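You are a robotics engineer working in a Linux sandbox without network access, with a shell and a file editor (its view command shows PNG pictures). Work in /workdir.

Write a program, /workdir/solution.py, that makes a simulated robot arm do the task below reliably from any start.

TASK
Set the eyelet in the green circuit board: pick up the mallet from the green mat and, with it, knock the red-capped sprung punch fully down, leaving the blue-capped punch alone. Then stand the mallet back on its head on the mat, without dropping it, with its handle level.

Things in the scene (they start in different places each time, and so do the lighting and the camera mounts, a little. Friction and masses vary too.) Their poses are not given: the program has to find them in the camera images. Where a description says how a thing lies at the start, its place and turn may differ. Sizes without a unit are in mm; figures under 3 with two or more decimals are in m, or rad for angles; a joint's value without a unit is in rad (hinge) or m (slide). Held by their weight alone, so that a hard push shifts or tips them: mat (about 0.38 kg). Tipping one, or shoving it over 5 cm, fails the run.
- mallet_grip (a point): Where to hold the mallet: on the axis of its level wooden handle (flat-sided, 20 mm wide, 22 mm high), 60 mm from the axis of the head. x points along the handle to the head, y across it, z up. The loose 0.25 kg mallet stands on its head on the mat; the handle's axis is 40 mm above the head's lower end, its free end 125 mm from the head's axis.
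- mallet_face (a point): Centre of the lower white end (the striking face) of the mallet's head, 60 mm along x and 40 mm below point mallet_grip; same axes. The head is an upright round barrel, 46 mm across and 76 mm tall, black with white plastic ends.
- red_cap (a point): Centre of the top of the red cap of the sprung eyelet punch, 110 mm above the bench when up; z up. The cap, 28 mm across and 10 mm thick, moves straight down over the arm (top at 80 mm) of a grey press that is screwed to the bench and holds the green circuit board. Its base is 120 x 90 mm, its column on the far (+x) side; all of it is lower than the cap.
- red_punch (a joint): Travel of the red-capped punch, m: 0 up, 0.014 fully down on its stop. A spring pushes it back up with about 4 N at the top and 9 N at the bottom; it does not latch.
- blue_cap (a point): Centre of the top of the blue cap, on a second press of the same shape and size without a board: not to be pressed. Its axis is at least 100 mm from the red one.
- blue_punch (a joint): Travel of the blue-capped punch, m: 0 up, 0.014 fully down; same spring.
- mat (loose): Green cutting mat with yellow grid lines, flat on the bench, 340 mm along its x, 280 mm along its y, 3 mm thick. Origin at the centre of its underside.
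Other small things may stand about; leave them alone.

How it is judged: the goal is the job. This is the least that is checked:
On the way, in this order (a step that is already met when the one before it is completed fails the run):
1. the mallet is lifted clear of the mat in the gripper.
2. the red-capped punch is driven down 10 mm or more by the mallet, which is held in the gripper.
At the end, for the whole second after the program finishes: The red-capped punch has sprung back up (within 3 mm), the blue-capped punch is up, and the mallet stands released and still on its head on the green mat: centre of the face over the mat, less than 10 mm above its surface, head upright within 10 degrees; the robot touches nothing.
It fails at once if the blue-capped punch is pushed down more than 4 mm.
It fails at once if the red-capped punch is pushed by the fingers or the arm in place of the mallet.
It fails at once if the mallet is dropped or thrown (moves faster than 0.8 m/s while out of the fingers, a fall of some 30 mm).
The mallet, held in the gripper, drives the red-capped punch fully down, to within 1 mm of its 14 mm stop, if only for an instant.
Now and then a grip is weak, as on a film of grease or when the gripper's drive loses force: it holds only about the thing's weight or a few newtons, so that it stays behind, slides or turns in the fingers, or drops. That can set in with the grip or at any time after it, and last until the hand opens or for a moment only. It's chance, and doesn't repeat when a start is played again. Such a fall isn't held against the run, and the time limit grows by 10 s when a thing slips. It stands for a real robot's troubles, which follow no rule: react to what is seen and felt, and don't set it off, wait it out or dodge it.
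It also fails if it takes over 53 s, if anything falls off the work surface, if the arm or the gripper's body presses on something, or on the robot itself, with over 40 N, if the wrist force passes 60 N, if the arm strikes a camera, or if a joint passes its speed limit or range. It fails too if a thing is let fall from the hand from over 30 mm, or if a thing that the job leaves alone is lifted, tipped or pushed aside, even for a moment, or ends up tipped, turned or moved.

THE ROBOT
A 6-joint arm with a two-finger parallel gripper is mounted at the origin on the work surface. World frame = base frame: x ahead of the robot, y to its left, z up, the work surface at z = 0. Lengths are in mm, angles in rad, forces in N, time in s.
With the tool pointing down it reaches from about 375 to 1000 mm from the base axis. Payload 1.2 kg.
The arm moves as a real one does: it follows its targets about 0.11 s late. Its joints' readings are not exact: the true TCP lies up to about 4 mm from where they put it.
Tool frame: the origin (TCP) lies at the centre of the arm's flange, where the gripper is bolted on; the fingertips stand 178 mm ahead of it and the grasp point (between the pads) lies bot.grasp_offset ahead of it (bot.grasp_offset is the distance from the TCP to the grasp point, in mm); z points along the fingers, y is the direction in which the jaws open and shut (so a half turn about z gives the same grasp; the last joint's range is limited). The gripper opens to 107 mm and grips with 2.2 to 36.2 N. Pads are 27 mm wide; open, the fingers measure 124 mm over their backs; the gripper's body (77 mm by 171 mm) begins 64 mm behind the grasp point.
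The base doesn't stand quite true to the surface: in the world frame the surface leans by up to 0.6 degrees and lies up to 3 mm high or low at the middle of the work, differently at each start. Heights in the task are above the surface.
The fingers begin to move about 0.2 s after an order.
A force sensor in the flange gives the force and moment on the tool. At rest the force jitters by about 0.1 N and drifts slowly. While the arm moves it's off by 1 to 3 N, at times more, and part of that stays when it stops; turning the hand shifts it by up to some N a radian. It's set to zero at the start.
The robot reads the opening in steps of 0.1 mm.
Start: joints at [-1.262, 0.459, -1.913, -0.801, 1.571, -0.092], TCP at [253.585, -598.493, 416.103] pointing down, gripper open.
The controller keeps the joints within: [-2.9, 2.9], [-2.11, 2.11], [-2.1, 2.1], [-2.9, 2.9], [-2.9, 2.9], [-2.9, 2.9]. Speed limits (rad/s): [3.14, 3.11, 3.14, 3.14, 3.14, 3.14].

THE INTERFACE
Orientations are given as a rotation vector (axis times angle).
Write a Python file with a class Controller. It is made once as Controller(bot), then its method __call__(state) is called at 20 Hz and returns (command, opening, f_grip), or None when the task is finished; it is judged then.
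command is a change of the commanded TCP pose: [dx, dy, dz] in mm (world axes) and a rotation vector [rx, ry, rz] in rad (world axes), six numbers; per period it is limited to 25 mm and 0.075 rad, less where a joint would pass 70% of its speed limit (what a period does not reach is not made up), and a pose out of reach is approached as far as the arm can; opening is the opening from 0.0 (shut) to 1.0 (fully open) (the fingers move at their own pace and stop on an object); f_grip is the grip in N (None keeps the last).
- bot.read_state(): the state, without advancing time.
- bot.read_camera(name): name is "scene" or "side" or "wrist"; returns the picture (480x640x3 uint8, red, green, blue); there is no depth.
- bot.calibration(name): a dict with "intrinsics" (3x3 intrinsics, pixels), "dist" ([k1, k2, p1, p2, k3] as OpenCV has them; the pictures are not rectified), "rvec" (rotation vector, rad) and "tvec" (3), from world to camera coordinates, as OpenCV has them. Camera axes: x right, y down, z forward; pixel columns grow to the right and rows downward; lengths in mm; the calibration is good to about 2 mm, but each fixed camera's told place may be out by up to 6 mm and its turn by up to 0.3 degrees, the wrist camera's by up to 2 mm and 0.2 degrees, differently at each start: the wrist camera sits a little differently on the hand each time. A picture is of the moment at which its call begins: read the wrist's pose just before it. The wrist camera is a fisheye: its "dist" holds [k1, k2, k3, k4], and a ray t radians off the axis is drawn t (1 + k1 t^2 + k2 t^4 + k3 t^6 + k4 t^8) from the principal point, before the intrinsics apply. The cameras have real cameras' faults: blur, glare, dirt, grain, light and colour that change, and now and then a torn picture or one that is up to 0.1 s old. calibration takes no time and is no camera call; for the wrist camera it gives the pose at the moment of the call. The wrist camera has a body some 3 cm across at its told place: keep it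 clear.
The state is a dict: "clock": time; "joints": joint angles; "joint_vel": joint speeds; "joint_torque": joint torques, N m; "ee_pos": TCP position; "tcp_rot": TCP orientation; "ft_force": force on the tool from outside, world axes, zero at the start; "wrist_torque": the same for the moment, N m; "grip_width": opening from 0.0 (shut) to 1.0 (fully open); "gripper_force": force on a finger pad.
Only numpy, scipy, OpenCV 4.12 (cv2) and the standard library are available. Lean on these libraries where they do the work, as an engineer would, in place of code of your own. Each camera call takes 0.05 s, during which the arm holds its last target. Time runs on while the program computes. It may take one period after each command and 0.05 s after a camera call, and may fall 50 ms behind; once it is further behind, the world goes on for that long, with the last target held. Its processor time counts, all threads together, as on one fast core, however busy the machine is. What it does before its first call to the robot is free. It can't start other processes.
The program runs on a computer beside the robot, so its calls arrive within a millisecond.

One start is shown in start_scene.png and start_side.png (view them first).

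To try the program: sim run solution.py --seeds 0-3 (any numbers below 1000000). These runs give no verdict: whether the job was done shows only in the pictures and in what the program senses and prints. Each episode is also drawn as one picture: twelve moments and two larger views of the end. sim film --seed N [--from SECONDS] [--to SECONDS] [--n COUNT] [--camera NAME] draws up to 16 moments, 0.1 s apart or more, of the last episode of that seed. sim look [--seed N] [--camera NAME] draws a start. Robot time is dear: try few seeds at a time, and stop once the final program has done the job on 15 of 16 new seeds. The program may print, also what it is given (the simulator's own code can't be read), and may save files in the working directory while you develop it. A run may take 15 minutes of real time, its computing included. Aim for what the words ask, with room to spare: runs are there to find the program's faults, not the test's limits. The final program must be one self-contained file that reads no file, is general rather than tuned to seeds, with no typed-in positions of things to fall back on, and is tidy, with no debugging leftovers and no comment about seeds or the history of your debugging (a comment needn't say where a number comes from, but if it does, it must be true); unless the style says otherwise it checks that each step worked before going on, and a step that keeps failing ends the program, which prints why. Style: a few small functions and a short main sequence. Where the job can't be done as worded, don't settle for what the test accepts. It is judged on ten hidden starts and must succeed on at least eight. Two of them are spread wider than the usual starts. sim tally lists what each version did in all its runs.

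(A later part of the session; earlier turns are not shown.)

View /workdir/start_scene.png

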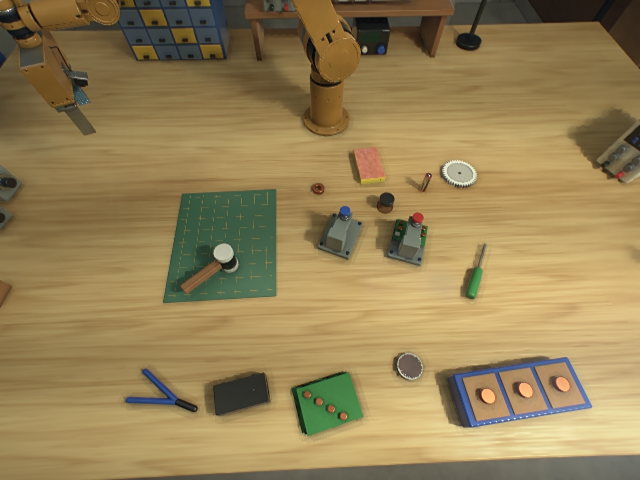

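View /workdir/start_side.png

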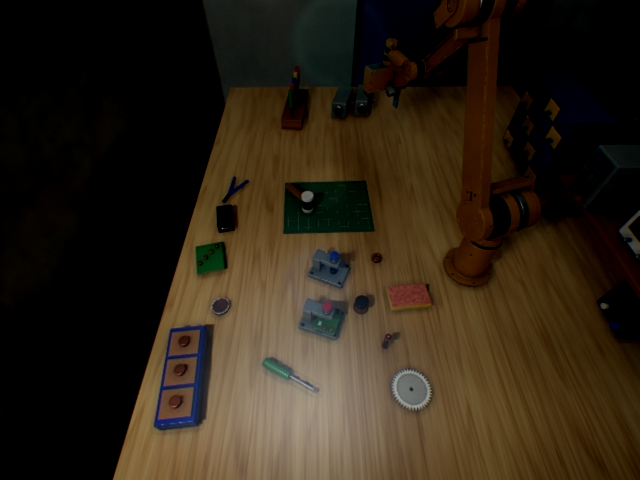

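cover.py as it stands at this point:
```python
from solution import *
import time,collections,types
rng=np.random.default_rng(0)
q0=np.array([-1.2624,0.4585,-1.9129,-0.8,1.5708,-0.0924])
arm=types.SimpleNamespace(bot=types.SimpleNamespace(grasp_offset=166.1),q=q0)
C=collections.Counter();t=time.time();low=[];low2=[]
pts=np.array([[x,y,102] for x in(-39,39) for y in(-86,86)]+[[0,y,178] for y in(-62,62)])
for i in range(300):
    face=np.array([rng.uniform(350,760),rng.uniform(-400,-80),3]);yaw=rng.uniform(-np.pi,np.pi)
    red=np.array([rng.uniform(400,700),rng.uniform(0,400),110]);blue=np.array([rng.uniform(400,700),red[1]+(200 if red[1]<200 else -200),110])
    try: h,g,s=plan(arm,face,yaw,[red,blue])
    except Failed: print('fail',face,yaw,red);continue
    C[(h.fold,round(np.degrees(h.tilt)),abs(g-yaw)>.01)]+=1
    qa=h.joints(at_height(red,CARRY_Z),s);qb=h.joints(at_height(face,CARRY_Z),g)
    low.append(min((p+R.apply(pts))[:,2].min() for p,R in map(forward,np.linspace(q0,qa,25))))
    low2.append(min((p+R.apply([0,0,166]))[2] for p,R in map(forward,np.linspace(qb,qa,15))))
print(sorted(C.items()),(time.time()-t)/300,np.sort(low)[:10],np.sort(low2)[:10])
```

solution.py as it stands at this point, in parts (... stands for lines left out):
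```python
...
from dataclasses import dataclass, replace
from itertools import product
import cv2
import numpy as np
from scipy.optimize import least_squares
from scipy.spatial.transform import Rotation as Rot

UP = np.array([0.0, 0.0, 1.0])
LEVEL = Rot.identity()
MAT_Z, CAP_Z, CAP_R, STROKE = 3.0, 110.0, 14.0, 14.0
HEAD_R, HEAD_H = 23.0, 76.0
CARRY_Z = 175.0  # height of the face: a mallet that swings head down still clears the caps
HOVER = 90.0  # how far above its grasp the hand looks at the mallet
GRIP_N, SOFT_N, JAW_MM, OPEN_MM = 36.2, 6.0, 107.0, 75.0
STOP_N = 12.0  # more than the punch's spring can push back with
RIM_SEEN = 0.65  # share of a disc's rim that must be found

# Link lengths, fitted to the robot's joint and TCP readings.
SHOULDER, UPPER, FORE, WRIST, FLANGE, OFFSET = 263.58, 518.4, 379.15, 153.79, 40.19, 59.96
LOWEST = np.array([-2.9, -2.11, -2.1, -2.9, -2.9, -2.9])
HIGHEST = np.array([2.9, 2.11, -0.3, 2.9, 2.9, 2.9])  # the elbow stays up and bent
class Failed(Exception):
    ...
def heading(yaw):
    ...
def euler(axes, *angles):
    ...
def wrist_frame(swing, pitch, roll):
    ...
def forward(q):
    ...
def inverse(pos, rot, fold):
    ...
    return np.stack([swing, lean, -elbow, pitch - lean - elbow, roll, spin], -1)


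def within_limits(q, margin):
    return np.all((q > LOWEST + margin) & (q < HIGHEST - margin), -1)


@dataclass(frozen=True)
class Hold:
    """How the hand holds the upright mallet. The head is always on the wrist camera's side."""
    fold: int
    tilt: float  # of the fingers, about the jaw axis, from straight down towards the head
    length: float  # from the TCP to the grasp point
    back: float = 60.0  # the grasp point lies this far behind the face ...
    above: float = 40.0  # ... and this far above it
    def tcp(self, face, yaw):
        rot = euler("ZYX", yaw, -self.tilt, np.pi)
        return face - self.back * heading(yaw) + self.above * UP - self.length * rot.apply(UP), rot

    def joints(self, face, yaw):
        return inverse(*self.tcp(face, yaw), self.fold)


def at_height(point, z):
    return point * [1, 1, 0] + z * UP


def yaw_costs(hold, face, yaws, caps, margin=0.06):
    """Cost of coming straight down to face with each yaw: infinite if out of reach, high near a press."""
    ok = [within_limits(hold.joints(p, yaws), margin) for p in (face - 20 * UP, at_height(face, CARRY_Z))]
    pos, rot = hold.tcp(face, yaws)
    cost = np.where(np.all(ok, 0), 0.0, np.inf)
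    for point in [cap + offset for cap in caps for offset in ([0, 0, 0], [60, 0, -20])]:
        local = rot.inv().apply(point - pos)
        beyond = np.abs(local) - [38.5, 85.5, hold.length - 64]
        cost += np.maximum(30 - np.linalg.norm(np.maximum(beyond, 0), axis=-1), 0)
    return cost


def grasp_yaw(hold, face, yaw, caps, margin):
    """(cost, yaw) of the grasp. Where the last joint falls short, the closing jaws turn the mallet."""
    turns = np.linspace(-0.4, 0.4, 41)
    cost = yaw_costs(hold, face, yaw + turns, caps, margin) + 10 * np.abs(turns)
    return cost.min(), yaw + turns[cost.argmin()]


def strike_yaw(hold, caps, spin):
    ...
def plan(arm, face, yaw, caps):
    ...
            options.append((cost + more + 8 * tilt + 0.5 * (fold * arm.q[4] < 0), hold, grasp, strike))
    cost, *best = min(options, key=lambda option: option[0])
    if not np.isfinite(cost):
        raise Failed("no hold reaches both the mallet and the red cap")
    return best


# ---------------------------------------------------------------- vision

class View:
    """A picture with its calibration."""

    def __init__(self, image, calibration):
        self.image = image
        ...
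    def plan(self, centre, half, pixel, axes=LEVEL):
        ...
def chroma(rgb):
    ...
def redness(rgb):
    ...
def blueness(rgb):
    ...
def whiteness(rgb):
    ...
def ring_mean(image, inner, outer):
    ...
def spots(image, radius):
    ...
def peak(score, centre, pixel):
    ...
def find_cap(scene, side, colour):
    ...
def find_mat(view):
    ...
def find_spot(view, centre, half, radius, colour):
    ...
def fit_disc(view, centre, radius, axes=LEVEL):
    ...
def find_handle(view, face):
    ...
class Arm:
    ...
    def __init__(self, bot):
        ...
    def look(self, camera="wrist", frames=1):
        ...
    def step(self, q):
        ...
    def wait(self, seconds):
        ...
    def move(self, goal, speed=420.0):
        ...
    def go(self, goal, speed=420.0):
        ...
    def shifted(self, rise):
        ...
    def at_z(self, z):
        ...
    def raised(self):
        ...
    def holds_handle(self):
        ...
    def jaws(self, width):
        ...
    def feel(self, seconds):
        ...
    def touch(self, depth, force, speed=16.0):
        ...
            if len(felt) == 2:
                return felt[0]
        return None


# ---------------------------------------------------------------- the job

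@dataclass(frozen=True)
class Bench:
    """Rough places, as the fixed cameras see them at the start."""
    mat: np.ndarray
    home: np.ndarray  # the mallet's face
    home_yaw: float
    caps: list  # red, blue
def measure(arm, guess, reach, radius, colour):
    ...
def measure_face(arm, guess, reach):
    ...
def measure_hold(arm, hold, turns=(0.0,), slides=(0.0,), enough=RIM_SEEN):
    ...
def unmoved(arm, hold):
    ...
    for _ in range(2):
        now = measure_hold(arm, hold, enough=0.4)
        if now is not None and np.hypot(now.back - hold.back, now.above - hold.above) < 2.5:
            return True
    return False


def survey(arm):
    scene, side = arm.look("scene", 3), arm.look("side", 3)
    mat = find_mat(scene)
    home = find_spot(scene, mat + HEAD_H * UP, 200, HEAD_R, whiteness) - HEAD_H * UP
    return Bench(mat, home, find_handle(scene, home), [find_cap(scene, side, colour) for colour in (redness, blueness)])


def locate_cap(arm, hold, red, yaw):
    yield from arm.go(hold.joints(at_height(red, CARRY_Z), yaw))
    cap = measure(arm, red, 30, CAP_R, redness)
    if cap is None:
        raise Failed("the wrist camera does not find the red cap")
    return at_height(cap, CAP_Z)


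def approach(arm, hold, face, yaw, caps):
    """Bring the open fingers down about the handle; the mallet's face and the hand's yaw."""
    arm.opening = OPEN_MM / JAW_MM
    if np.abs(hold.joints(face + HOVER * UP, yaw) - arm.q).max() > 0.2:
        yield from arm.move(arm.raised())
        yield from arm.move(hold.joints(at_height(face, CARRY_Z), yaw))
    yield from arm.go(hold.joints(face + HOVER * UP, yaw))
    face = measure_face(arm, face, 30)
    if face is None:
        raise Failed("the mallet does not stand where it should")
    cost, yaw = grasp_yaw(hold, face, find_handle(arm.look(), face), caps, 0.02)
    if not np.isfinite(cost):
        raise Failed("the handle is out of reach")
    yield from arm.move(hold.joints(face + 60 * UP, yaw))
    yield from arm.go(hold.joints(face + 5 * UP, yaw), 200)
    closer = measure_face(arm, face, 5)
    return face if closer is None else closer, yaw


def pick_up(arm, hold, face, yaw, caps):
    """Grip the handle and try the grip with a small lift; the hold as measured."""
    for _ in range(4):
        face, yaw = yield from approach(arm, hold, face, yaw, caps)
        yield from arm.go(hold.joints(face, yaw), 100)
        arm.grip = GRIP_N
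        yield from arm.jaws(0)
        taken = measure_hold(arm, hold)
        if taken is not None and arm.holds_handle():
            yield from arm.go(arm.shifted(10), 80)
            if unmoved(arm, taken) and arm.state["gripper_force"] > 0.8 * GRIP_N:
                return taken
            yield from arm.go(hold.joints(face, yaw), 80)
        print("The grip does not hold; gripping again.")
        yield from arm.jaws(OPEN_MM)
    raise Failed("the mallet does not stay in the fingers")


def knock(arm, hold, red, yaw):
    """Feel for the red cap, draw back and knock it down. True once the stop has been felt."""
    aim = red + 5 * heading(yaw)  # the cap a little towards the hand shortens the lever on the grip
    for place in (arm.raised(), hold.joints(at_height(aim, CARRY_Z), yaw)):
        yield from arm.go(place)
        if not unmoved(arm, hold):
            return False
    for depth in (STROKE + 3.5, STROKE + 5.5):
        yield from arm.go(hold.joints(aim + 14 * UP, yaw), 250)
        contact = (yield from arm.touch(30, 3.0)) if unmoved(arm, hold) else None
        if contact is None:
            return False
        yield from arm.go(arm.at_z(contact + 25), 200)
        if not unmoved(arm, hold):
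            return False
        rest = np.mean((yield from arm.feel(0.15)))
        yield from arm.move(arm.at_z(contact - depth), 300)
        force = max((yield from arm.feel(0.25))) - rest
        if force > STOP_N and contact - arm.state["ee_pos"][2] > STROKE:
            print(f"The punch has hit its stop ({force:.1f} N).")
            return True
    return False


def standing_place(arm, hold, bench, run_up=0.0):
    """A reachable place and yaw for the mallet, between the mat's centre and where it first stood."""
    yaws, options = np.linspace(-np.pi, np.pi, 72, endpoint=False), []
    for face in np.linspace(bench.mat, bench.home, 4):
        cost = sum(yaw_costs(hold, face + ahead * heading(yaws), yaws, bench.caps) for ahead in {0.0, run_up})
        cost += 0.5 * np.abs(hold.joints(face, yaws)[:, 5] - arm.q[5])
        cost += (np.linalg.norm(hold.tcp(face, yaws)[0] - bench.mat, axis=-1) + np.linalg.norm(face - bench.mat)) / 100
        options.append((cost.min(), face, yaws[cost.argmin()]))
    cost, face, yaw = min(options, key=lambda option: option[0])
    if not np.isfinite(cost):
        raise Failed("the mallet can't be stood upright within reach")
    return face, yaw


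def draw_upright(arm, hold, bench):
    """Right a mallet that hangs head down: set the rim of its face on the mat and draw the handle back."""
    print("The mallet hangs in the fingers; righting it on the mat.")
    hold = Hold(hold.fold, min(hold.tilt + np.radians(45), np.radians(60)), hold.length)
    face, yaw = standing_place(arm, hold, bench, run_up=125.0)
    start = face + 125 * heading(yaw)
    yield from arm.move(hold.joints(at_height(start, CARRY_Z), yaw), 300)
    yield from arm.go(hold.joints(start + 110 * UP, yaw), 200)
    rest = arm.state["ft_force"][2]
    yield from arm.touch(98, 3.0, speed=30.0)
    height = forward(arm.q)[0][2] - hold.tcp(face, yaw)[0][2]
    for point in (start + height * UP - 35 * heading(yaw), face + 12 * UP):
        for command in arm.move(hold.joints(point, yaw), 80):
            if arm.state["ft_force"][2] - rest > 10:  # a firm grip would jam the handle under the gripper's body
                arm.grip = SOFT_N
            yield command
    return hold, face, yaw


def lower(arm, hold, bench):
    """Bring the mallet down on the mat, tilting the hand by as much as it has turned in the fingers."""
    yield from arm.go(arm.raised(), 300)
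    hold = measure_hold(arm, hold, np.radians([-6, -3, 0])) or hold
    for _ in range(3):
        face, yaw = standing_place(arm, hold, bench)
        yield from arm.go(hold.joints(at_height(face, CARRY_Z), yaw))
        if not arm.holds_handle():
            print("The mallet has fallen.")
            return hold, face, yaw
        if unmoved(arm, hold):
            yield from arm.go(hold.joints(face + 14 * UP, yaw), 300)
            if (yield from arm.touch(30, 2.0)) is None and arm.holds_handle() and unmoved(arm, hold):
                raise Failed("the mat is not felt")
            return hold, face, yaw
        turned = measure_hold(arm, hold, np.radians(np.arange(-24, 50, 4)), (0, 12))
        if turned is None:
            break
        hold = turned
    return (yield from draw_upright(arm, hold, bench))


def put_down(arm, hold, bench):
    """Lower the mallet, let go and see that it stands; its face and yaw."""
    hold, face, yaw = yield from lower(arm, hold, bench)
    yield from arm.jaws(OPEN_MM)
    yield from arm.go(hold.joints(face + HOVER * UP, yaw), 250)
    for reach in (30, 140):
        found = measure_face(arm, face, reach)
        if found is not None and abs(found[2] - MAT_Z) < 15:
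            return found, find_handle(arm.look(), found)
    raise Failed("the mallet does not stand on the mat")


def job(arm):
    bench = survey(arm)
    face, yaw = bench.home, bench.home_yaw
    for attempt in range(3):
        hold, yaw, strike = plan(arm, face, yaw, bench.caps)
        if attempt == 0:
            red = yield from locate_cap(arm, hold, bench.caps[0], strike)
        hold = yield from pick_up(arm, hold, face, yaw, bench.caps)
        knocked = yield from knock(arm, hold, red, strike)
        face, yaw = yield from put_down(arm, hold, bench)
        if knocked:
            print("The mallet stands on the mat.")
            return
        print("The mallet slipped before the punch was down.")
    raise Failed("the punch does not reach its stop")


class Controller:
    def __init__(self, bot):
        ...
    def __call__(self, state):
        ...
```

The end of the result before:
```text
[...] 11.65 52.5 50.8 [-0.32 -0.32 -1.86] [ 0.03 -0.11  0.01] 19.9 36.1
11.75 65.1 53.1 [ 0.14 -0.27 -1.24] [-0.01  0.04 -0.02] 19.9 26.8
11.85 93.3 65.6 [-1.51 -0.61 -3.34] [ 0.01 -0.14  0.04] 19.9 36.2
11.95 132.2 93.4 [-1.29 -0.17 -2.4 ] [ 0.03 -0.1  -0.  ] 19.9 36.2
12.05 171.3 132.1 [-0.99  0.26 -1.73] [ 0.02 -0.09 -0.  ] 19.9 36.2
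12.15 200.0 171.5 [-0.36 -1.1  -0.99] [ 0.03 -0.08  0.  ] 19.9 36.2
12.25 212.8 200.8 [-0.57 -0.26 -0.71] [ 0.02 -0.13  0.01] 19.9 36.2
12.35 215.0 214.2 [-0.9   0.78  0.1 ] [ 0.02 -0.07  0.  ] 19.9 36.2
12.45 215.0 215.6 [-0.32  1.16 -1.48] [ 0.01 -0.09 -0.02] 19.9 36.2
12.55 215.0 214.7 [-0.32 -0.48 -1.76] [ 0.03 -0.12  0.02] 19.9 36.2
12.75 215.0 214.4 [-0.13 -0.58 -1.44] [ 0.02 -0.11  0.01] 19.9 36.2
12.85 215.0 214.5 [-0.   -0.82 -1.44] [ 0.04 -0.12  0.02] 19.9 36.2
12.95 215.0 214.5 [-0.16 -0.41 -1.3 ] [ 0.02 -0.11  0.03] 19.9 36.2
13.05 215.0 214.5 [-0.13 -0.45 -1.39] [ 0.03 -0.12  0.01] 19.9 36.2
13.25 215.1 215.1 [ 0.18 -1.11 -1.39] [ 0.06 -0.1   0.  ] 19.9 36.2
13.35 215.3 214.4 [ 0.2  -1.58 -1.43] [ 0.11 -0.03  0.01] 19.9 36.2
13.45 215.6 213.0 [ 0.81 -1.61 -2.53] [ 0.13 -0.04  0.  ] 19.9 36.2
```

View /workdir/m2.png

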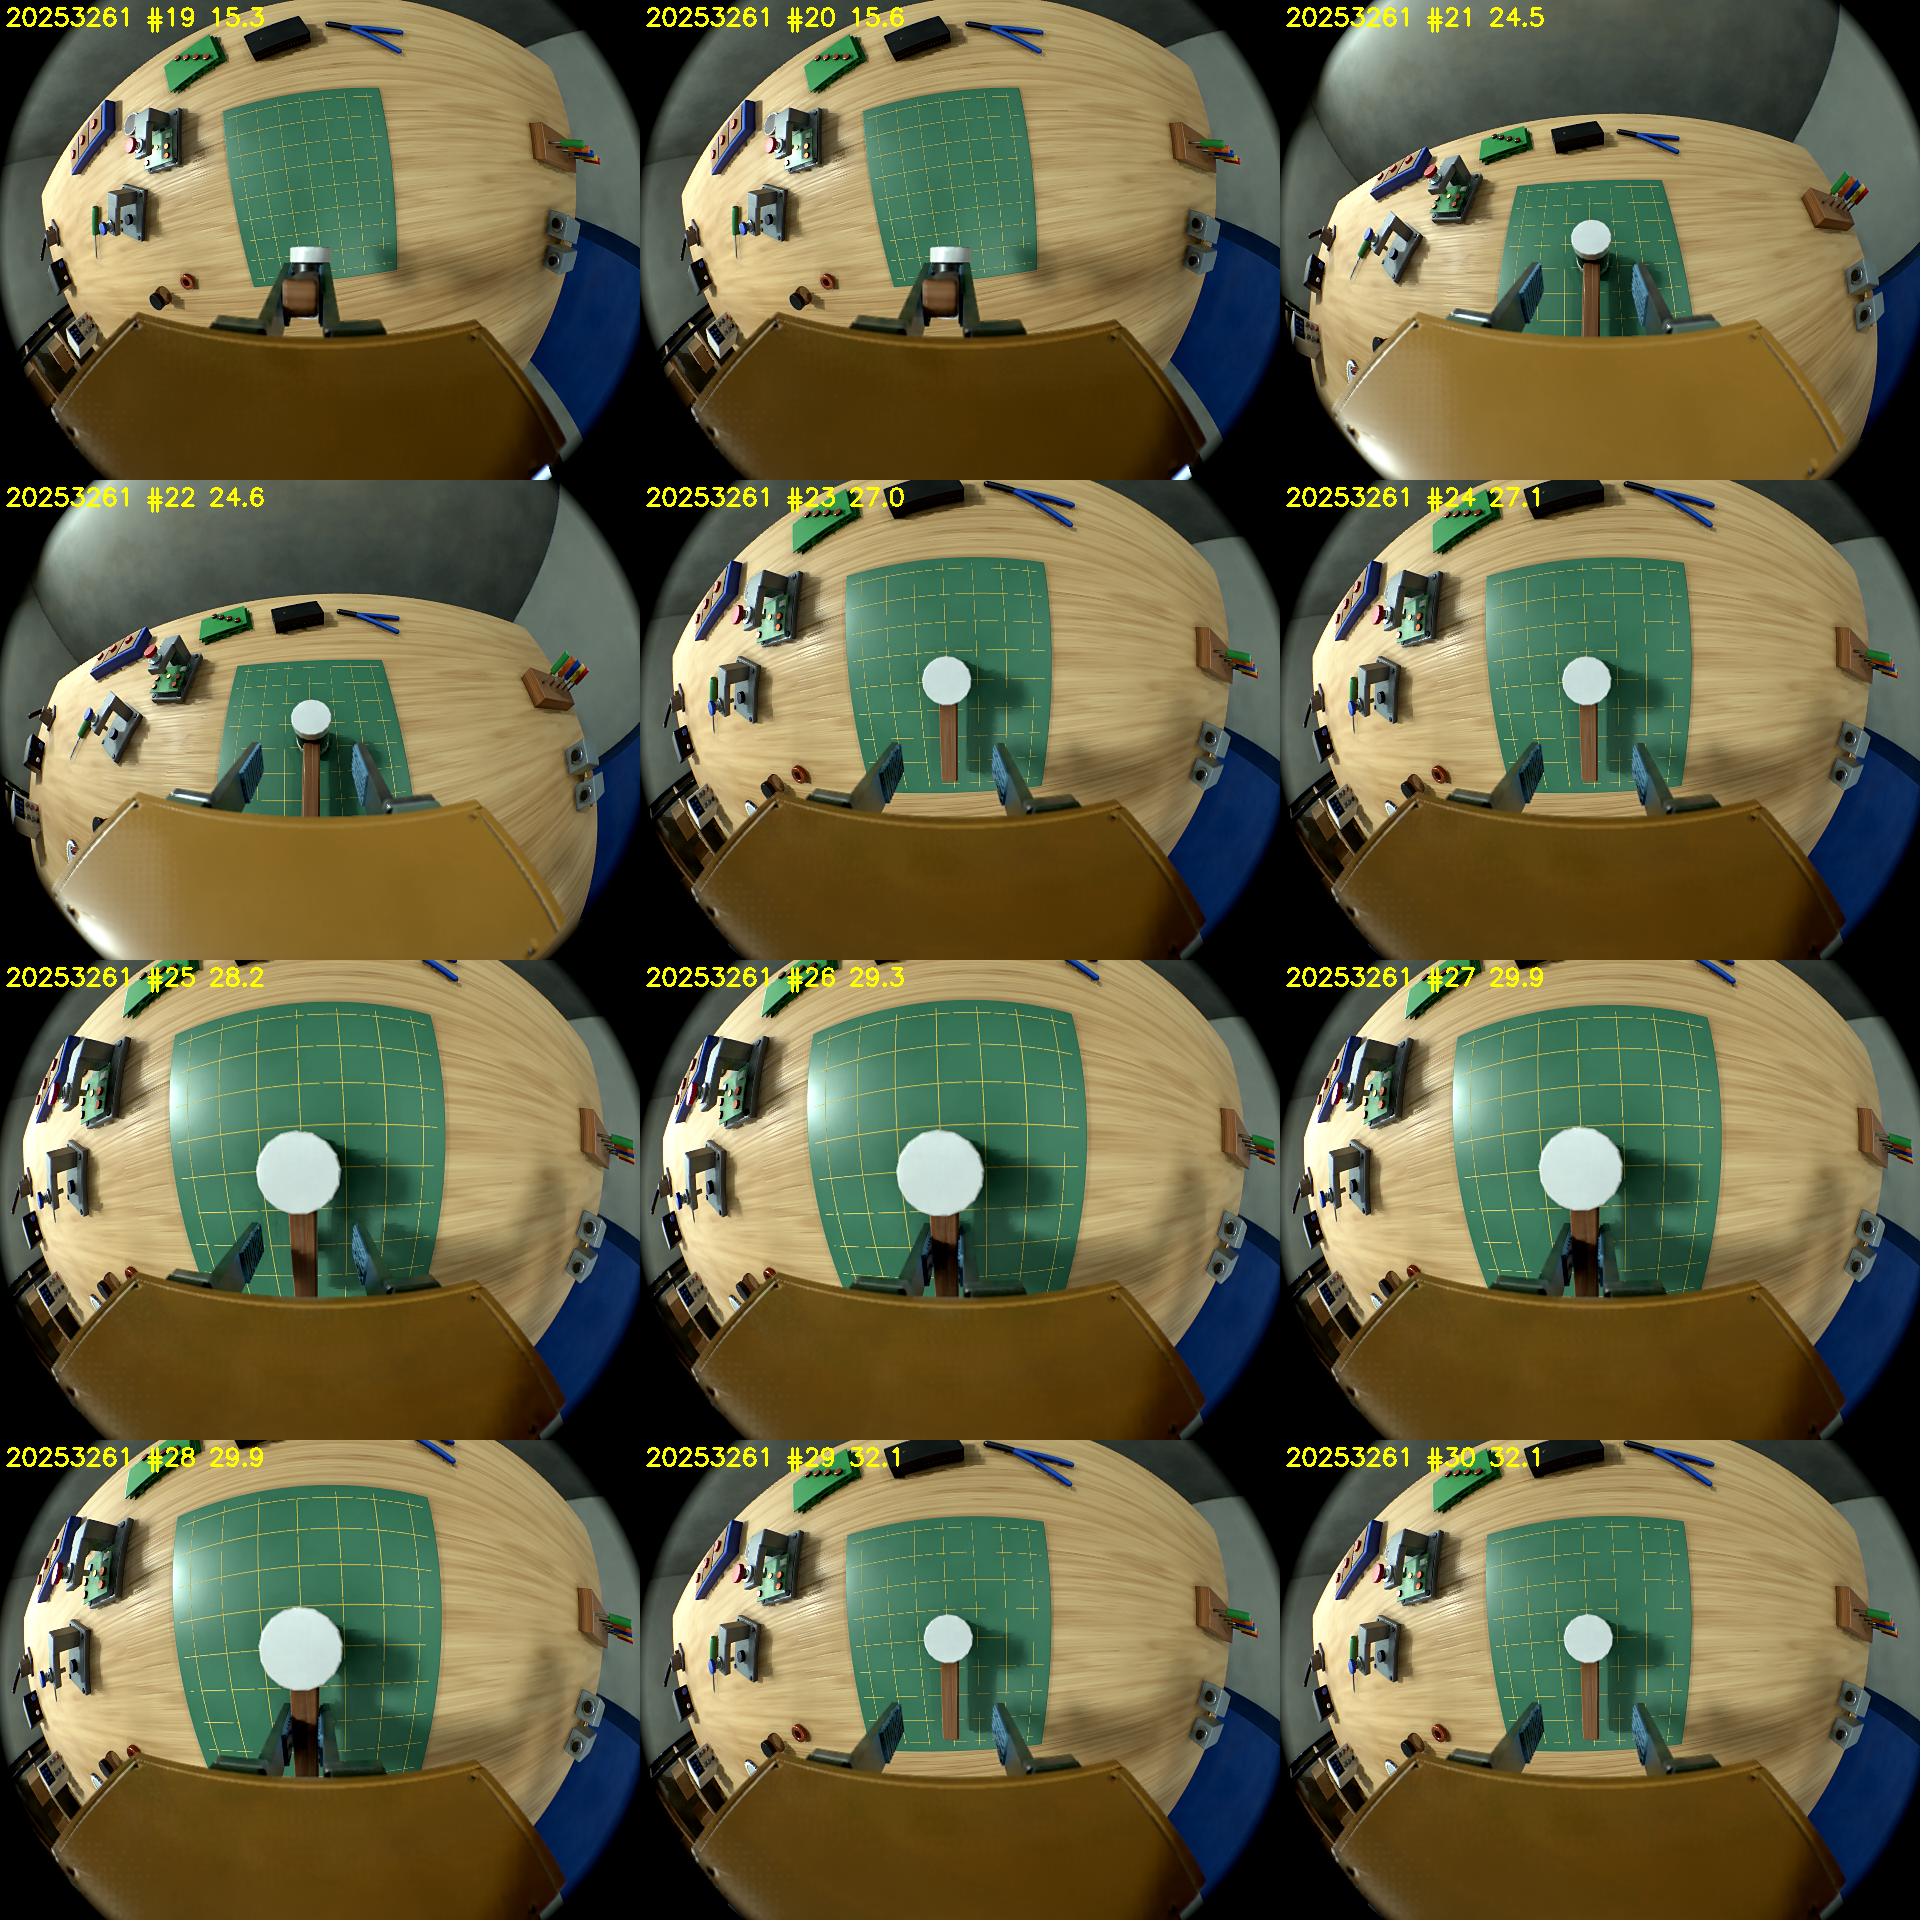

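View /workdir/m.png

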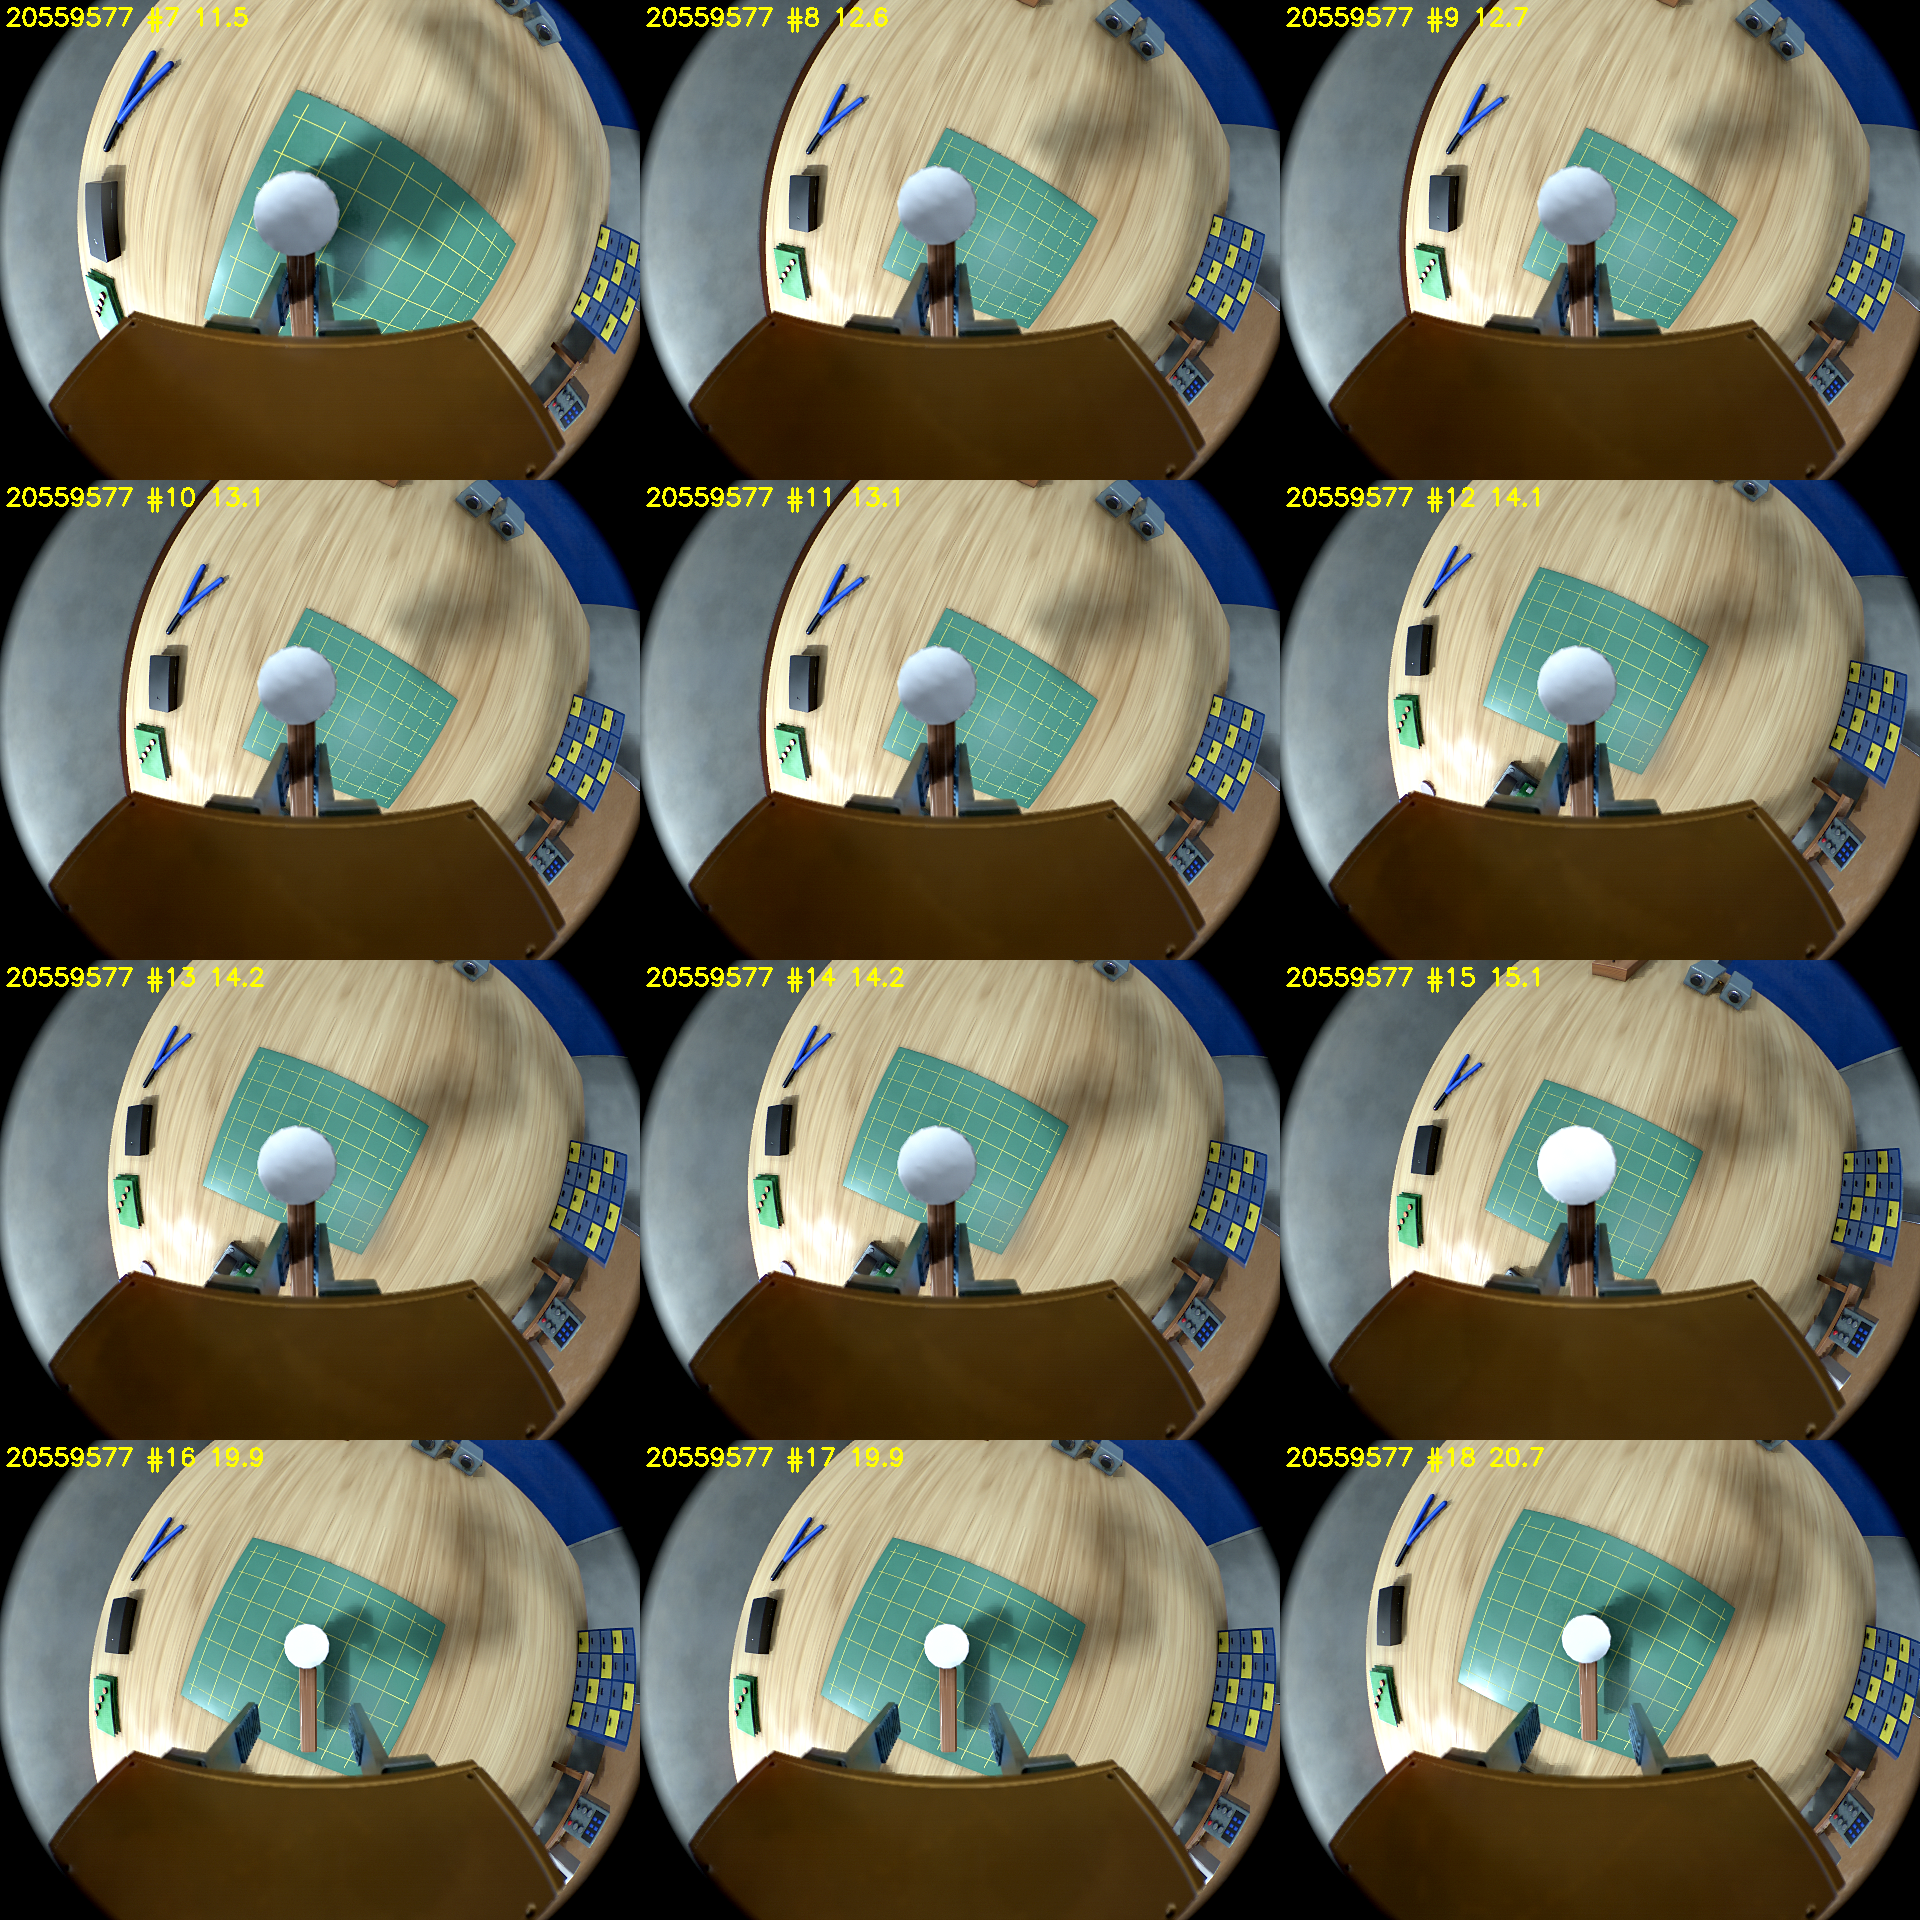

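```bash
cd /workdir; python3 - <<'E'
s=open('solution.py').read()
a=s.index('def grasp_yaw');b=s.index('# ---------------------------------------------------------------- vision')
s=s[:a]+'''def grasp_turn(hold, face, yaw, caps, margin):
    """(cost, turn of the hand from the handle). Where the last joint falls short, the jaws turn the mallet."""
    turns = np.linspace(-0.4, 0.4, 41)
    cost = yaw_costs(hold, face, yaw + turns, caps, margin) + 10 * np.abs(turns)
    return cost.min(), turns[cost.argmin()]


def strike_yaw(hold, caps, spin, margin):
    """(cost, yaw) over the red cap, with the handle away from the blue one and the last joint near spin."""
    red, blue = caps
    yaws = np.linspace(-np.pi, np.pi, 120, endpoint=False)
    cost = yaw_costs(hold, red, yaws, [], margin) + 0.3 * np.abs(hold.joints(red, yaws)[:, 5] - spin)
    cost += np.maximum(110 - np.linalg.norm(red - 100 * heading(yaws) - blue, axis=-1), 0) / 10
    return cost.min(), yaws[cost.argmin()]


def plan(arm, face, yaw, caps, margin):
    """The hold, grasp turn and strike yaw that reach both mallet and red cap, margin inside the joint limits."""
    options = []
    for fold, tilt in product((1, -1), np.radians(np.arange(0, 51, 5))):
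        hold = Hold(fold, tilt, arm.bot.grasp_offset)
        cost, turn = grasp_turn(hold, face, yaw, caps, margin)
        more, strike = strike_yaw(hold, caps, hold.joints(face, yaw + turn)[5], margin)
        options.append((cost + more + 8 * tilt + 0.8 * (fold * arm.q[4] < 0), hold, turn, strike))
    cost, *best = min(options, key=lambda option: option[0])
    if not np.isfinite(cost):
        raise Failed("no hold reaches both the mallet and the red cap")
    return best


def standing_place(arm, hold, bench, run_up=0.0):
    """A reachable place and yaw for the mallet, between the mat's centre and where it first stood."""
    yaws, options = np.linspace(-np.pi, np.pi, 72, endpoint=False), []
    for face in np.linspace(bench.mat, bench.home, 4):
        cost = sum(yaw_costs(hold, face + ahead * heading(yaws), yaws, bench.caps, 0.04) for ahead in {0.0, run_up})
        cost += 0.5 * np.abs(hold.joints(face, yaws)[:, 5] - arm.q[5])
        cost += (np.linalg.norm(hold.tcp(face, yaws)[0] - bench.mat, axis=-1) + np.linalg.norm(face - bench.mat)) / 100
        options.append((cost.min(), face, yaws[cost.argmin()]))
    cost, face, yaw = min(options, key=lambda option: option[0])
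    if not np.isfinite(cost):
        raise Failed("the mallet can't be stood upright within reach")
    return face, yaw


'''+s[b:]
s=s.replace('caps, margin=0.06):','caps, margin):')
s=s.replace('''def at_height(point, z):''','''def at_height(point, z):''')
s=s.replace('''        beyond = np.abs(local) - [38.5, 85.5, hold.length - 64]''','''        beyond = np.abs(local) - [38.5, 85.5, hold.length - 64]  # the gripper's body''')
s=s.replace('''@dataclass(frozen=True)
class Hold:''','''# ---------------------------------------------------------------- planning

@dataclass(frozen=True)
class Hold:''')
a=s.index('def survey');b=s.index('def knock(')
s=s[:a]+'''def survey(arm):
    scene, side = arm.look("scene", 3), arm.look("side", 3)
    mat = find_mat(scene)
    home = find_spot(scene, mat + HEAD_H * UP, 200, HEAD_R, whiteness) - HEAD_H * UP
    caps = [find_cap(scene, side, colour) for colour in (redness, blueness)]
    return Bench(mat, home, find_handle(scene, home), caps)


def locate_cap(arm, hold, guess, yaw):
    yield from arm.go(hold.joints(at_height(guess, CARRY_Z), yaw))
    cap = measure(arm, guess, 30, CAP_R, redness)
    if cap is None:
        raise Failed("the wrist camera does not find the red cap")
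    return at_height(cap, CAP_Z)


def locate_mallet(arm, hold, guess, yaw):
    """Look down on the mallet and see that it stands on its head; its face and yaw."""
    yield from arm.go(hold.joints(guess + HOVER * UP, yaw), 300)
    for reach in (30, 140):
        face = measure_face(arm, guess, reach)
        if face is not None:
            return face, find_handle(arm.look(), face)
    raise Failed("no mallet is seen standing on the mat")


def pick_up(arm, hold, face, yaw, turn):
    """Grip the handle and try the grip with a small lift; the hold as measured."""
    yaw, width = yaw + turn, 65 + 100 * abs(turn)
    arm.opening, arm.grip = width / JAW_MM, GRIP_N
    if np.abs(hold.joints(face + HOVER * UP, yaw) - arm.q).max() > 0.3:
        yield from arm.move(arm.raised())
        yield from arm.go(hold.joints(at_height(face, CARRY_Z), yaw))
    yield from arm.move(hold.joints(face + 60 * UP, yaw))
    yield from arm.go(hold.joints(face + 5 * UP, yaw), 200)
    for _ in range(5):
        face = measure_face(arm, face, 10)
        if face is None:
            raise Failed("the mallet does not stand between the fingers")
        yield from arm.go(hold.joints(face, yaw), 100)
        yield from arm.jaws(0)
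        taken = measure_hold(arm, hold)
        if taken is not None and arm.holds_handle():
            yield from arm.go(arm.shifted(10), 80)
            if unmoved(arm, taken) and arm.state["gripper_force"] > 0.8 * GRIP_N:
                return taken
            yield from arm.move(hold.joints(face + 2 * UP, yaw), 80)
        print("The grip does not hold; gripping again.")
        yield from arm.jaws(width)
    raise Failed("the mallet does not stay in the fingers")


'''+s[b:]
a=s.rindex('def standing_place');b=s.index('def draw_upright');s=s[:a]+s[b:]
s=s.replace('min(hold.tilt + np.radians(45), np.radians(60))','min(hold.tilt + np.radians(45), MAX_TILT)').replace('if turned is None:','if turned is None or turned.tilt > MAX_TILT:')
s=s.replace('STOP_N =','MAX_TILT = np.radians(60)  # of the hand; beyond it the gripper\'s body nears the mat\nSTOP_N =')
s=s.replace('GRIP_N, SOFT_N, JAW_MM, OPEN_MM = 36.2, 6.0, 107.0, 75.0','GRIP_N, SOFT_N, JAW_MM = 36.2, 6.0, 107.0')
a=s.index('def put_down');b=s.index('class Controller')
s=s[:a]+'''def put_down(arm, hold, bench):
    """Lower the mallet, let go and see that it stands; its face and yaw."""
    hold, face, yaw = yield from lower(arm, hold, bench)
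    yield from arm.jaws(75)
    return (yield from locate_mallet(arm, hold, face, yaw))


def job(arm):
    bench = survey(arm)
    hold, turn, strike = plan(arm, bench.home, bench.home_yaw, bench.caps, margin=0.08)
    red = yield from locate_cap(arm, hold, bench.caps[0], strike)
    yield from arm.move(hold.joints(at_height(bench.home, CARRY_Z), bench.home_yaw + turn))
    face, yaw = yield from locate_mallet(arm, hold, bench.home, bench.home_yaw + turn)
    for _ in range(3):
        hold, turn, strike = plan(arm, face, yaw, [red, bench.caps[1]], margin=0.045)
        hold = yield from pick_up(arm, hold, face, yaw, turn)
        knocked = yield from knock(arm, hold, red, strike)
        face, yaw = yield from put_down(arm, hold, bench)
        if knocked:
            print("Done: the mallet stands on the mat.")
            return
        print("The stop was not reached; taking a fresh grip.")
    raise Failed("the punch does not reach its stop")


'''+s[b:]
open('solution.py','w').write(s)
c=open('cover.py').read()
c=c.replace('rng.uniform(350,760),rng.uniform(-400,-80)','rng.uniform(300,800),rng.uniform(-450,-30)').replace('rng.uniform(400,700),rng.uniform(0,400)','rng.uniform(380,760),rng.uniform(-50,420)').replace('[red,blue])','[red,blue],.08);g+=yaw').replace('range(300)','range(400)').replace('abs(g-yaw)>.01','bool(abs(g-yaw)>.01)')
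open('cover.py','w').write(c)
E
python3 cover.py; cat > t_sc.py <<'E'
import pickle,glob
from solution import *
import solution
def pk(score,centre,pixel):
    s=score.copy();o=[]
    for k in range(2):
        _,m,_,p=cv2.minMaxLoc(s);o.append(m);cv2.circle(s,p,20,-1e3,-1)
    R.append(round(o[1]/o[0],2));return peak(score,centre,pixel)
solution.peak=pk
for f in sorted(glob.glob('d/r_*')):
    log,pics=pickle.load(open(f,'rb'));R=[]
    sc,sd=[View(p[4],p[3]) for p in pics[:2]]
    mat=find_mat(sc);home=find_spot(sc,mat+76*UP,200,23,whiteness)-76*UP;find_cap(sc,sd,redness);find_cap(sc,sd,blueness)
    w=[p for p in pics if p[1]=='wrist']
    v=View(w[0][4],w[0][3]);g=find_cap(sc,sd,redness);R.pop();seen,c=fit_disc(v,find_spot(v,g,44,14,redness),14)
    print(f[4:12],R,'cap',round(seen,2),np.round(c-g,1))
E
python3 t_sc.py
```

```text
fail [ 771.90071347 -396.73681705    3.        ] 2.2919696260401583 [402.59637761 128.96213891 110.        ]
fail [725.74295731 -76.60055646   3.        ] -2.667092558939932 [383.56834046  87.59389723 110.        ]
fail [ 359.54292062 -106.46795346    3.        ] -0.9706108490122856 [642.8697941  414.57897741 110.        ]
fail [ 301.86736501 -232.91732257    3.        ] -0.7981041688700277 [715.59112685 107.06273208 110.        ]
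fail [ 753.91015441 -446.61139468    3.        ] 3.0236143421514363 [436.73550954  58.58417841 110.        ]
fail [325.89494227 -68.50803913   3.        ] 0.48299189162405876 [396.69926351 314.691024   110.        ]
fail [ 344.50583495 -143.98290051    3.        ] -0.3512369859808646 [411.42054708 177.74179728 110.        ]
fail [316.59807809 -55.34094653   3.        ] -0.26062724004072635 [647.60396723 231.37108474 110.        ]
fail [370.9489524  -93.08806845   3.        ] -0.5921677895447237 [452.86246992 412.89557232 110.        ]
[((-1, 0, False), 137), ((-1, 0, True), 23), ((-1, 5, False), 20), ((-1, 5, True), 9), ((-1, 10, False), 14), ((-1, 10, True), 5), ((-1, 15, False), 10), ((-1, 15, True), 2), ((-1, 20, False), 2), ((-1, 20, True), 1), ((-1, 25, False), 1), ((-1, 25, True), 2), ((-1, 30, False), 1), ((1, 0, False), 85), ((1, 0, True), 21), ((1, 5, False), 5), ((1, 5, True), 2), ((1, 10, False), 12), ((1, 15, False), 5), ((1, 15, True), 1), ((1, 20, False), 4), ((1, 20, True), 3), ((1, 25, False), 4), ((1, 25, True), 3), ((1, 30, False), 6), ((1, 30, True), 2), ((1, 35, False), 3), ((1, 35, True), 2), ((1, 40, True), 1), ((1, 45, False), 4), ((1, 50, False), 1)] 0.46619768540064493 [107.99432956 127.19916985 138.44205163 141.66666111 145.6537803
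 145.89042558 145.92322107 146.10439228 146.29427422 146.70228427] [182.02206071 183.82407564 190.30303529 191.01013997 201.38587109
 201.90160331 202.80690325 204.15849487 207.609514   208.72389226]
17901295 [0.19, 0.19, 0.09, 0.01] cap 0.89 [ 2.6 -1.3 -4.2]
17906911 [0.2, 0.09, 0.12, 0.02] cap 1.0 [-2.7  1.1 -5.2]
17909673 [0.19, 0.12, 0.07, 0.0] cap 0.98 [-7.1 -3.8 -3.8]
17913843 [0.2, 0.43, 0.08, 0.01] cap 0.91 [-4.1  1.9 -3.8]
18021541 [0.11, 0.17, 0.13, 0.0] cap 0.94 [-8.5 12.  -5.1]
18030137 [0.31, 0.16, 0.14, 0.03] cap 0.97 [-7.   4.4  0. ]
18046679 [0.14, 0.06, 0.14, 0.04] cap 1.0 [-1.7  6.3 -4. ]
18048377 [0.22, 0.08, 0.13, 0.0] cap 0.99 [-1.7  1.5 -2.7]
18127832 [0.52, 0.09, 0.15, 0.01] cap 0.99 [ 0.2 -0.5 -5.3]
18138279 [0.12, 0.14, 0.12, 0.01] cap 1.0 [-0.3 -3.9 -2.7]
18144094 [0.22, 0.14, 0.1, 0.0] cap 1.0 [-0.   0.3 -8.9]
18155503 [0.27, 0.12, 0.15, 0.03] cap 0.92 [-2.2  2.4 -2.8]
18566188 [0.09, 0.17, 0.11, 0.0] cap 0.92 [ 2.2  2.2 -5.6]
18571846 [0.11, 0.08, 0.18, 0.01] cap 0.96 [-0.   4.2 -6.5]
18572046 [0.14, 0.13, 0.18, 0.01] cap 1.0 [ 0.1  3.5 -5.9]
18601820 [0.22, 0.09, 0.15, 0.02] cap 0.88 [-5.4  0.9 -1.6]
18689207 [0.15, 0.19, 0.14, 0.03] cap 0.97 [-1.5  3.  -6.6]
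18693733 [0.22, 0.06, 0.22, 0.02] cap 0.92 [-2.5  3.7 -2.8]
18709821 [0.61, 0.17, 0.06, 0.02] cap 0.96 [-4.9  4.5 -6.9]
18716734 [0.34, 0.09, 0.14, 0.02] cap 0.99 [-4.9  1.7 -2.9]
19230626 [0.22, 0.06, 0.22, 0.02] cap 0.92 [-2.4  3.7 -2.6]
19581248 [0.09, 0.17, 0.11, 0.0] cap 0.9 [ 2.2  2.3 -5.6]
19796626 [0.14, 0.13, 0.18, 0.01] cap 1.0 [ 0.1  3.5 -5.6]
19954758 [0.15, 0.19, 0.14, 0.02] cap 0.97 [-1.5  3.  -6.8]
20253261 [0.09, 0.17, 0.11, 0.0] cap 0.9 [ 2.2  2.3 -5.6]
20384260 [0.61, 0.17, 0.06, 0.02] cap 0.94 [-4.9  4.5 -6.9]
20559577 [0.11, 0.08, 0.18, 0.01] cap 0.94 [-0.1  4.2 -6.9]
```

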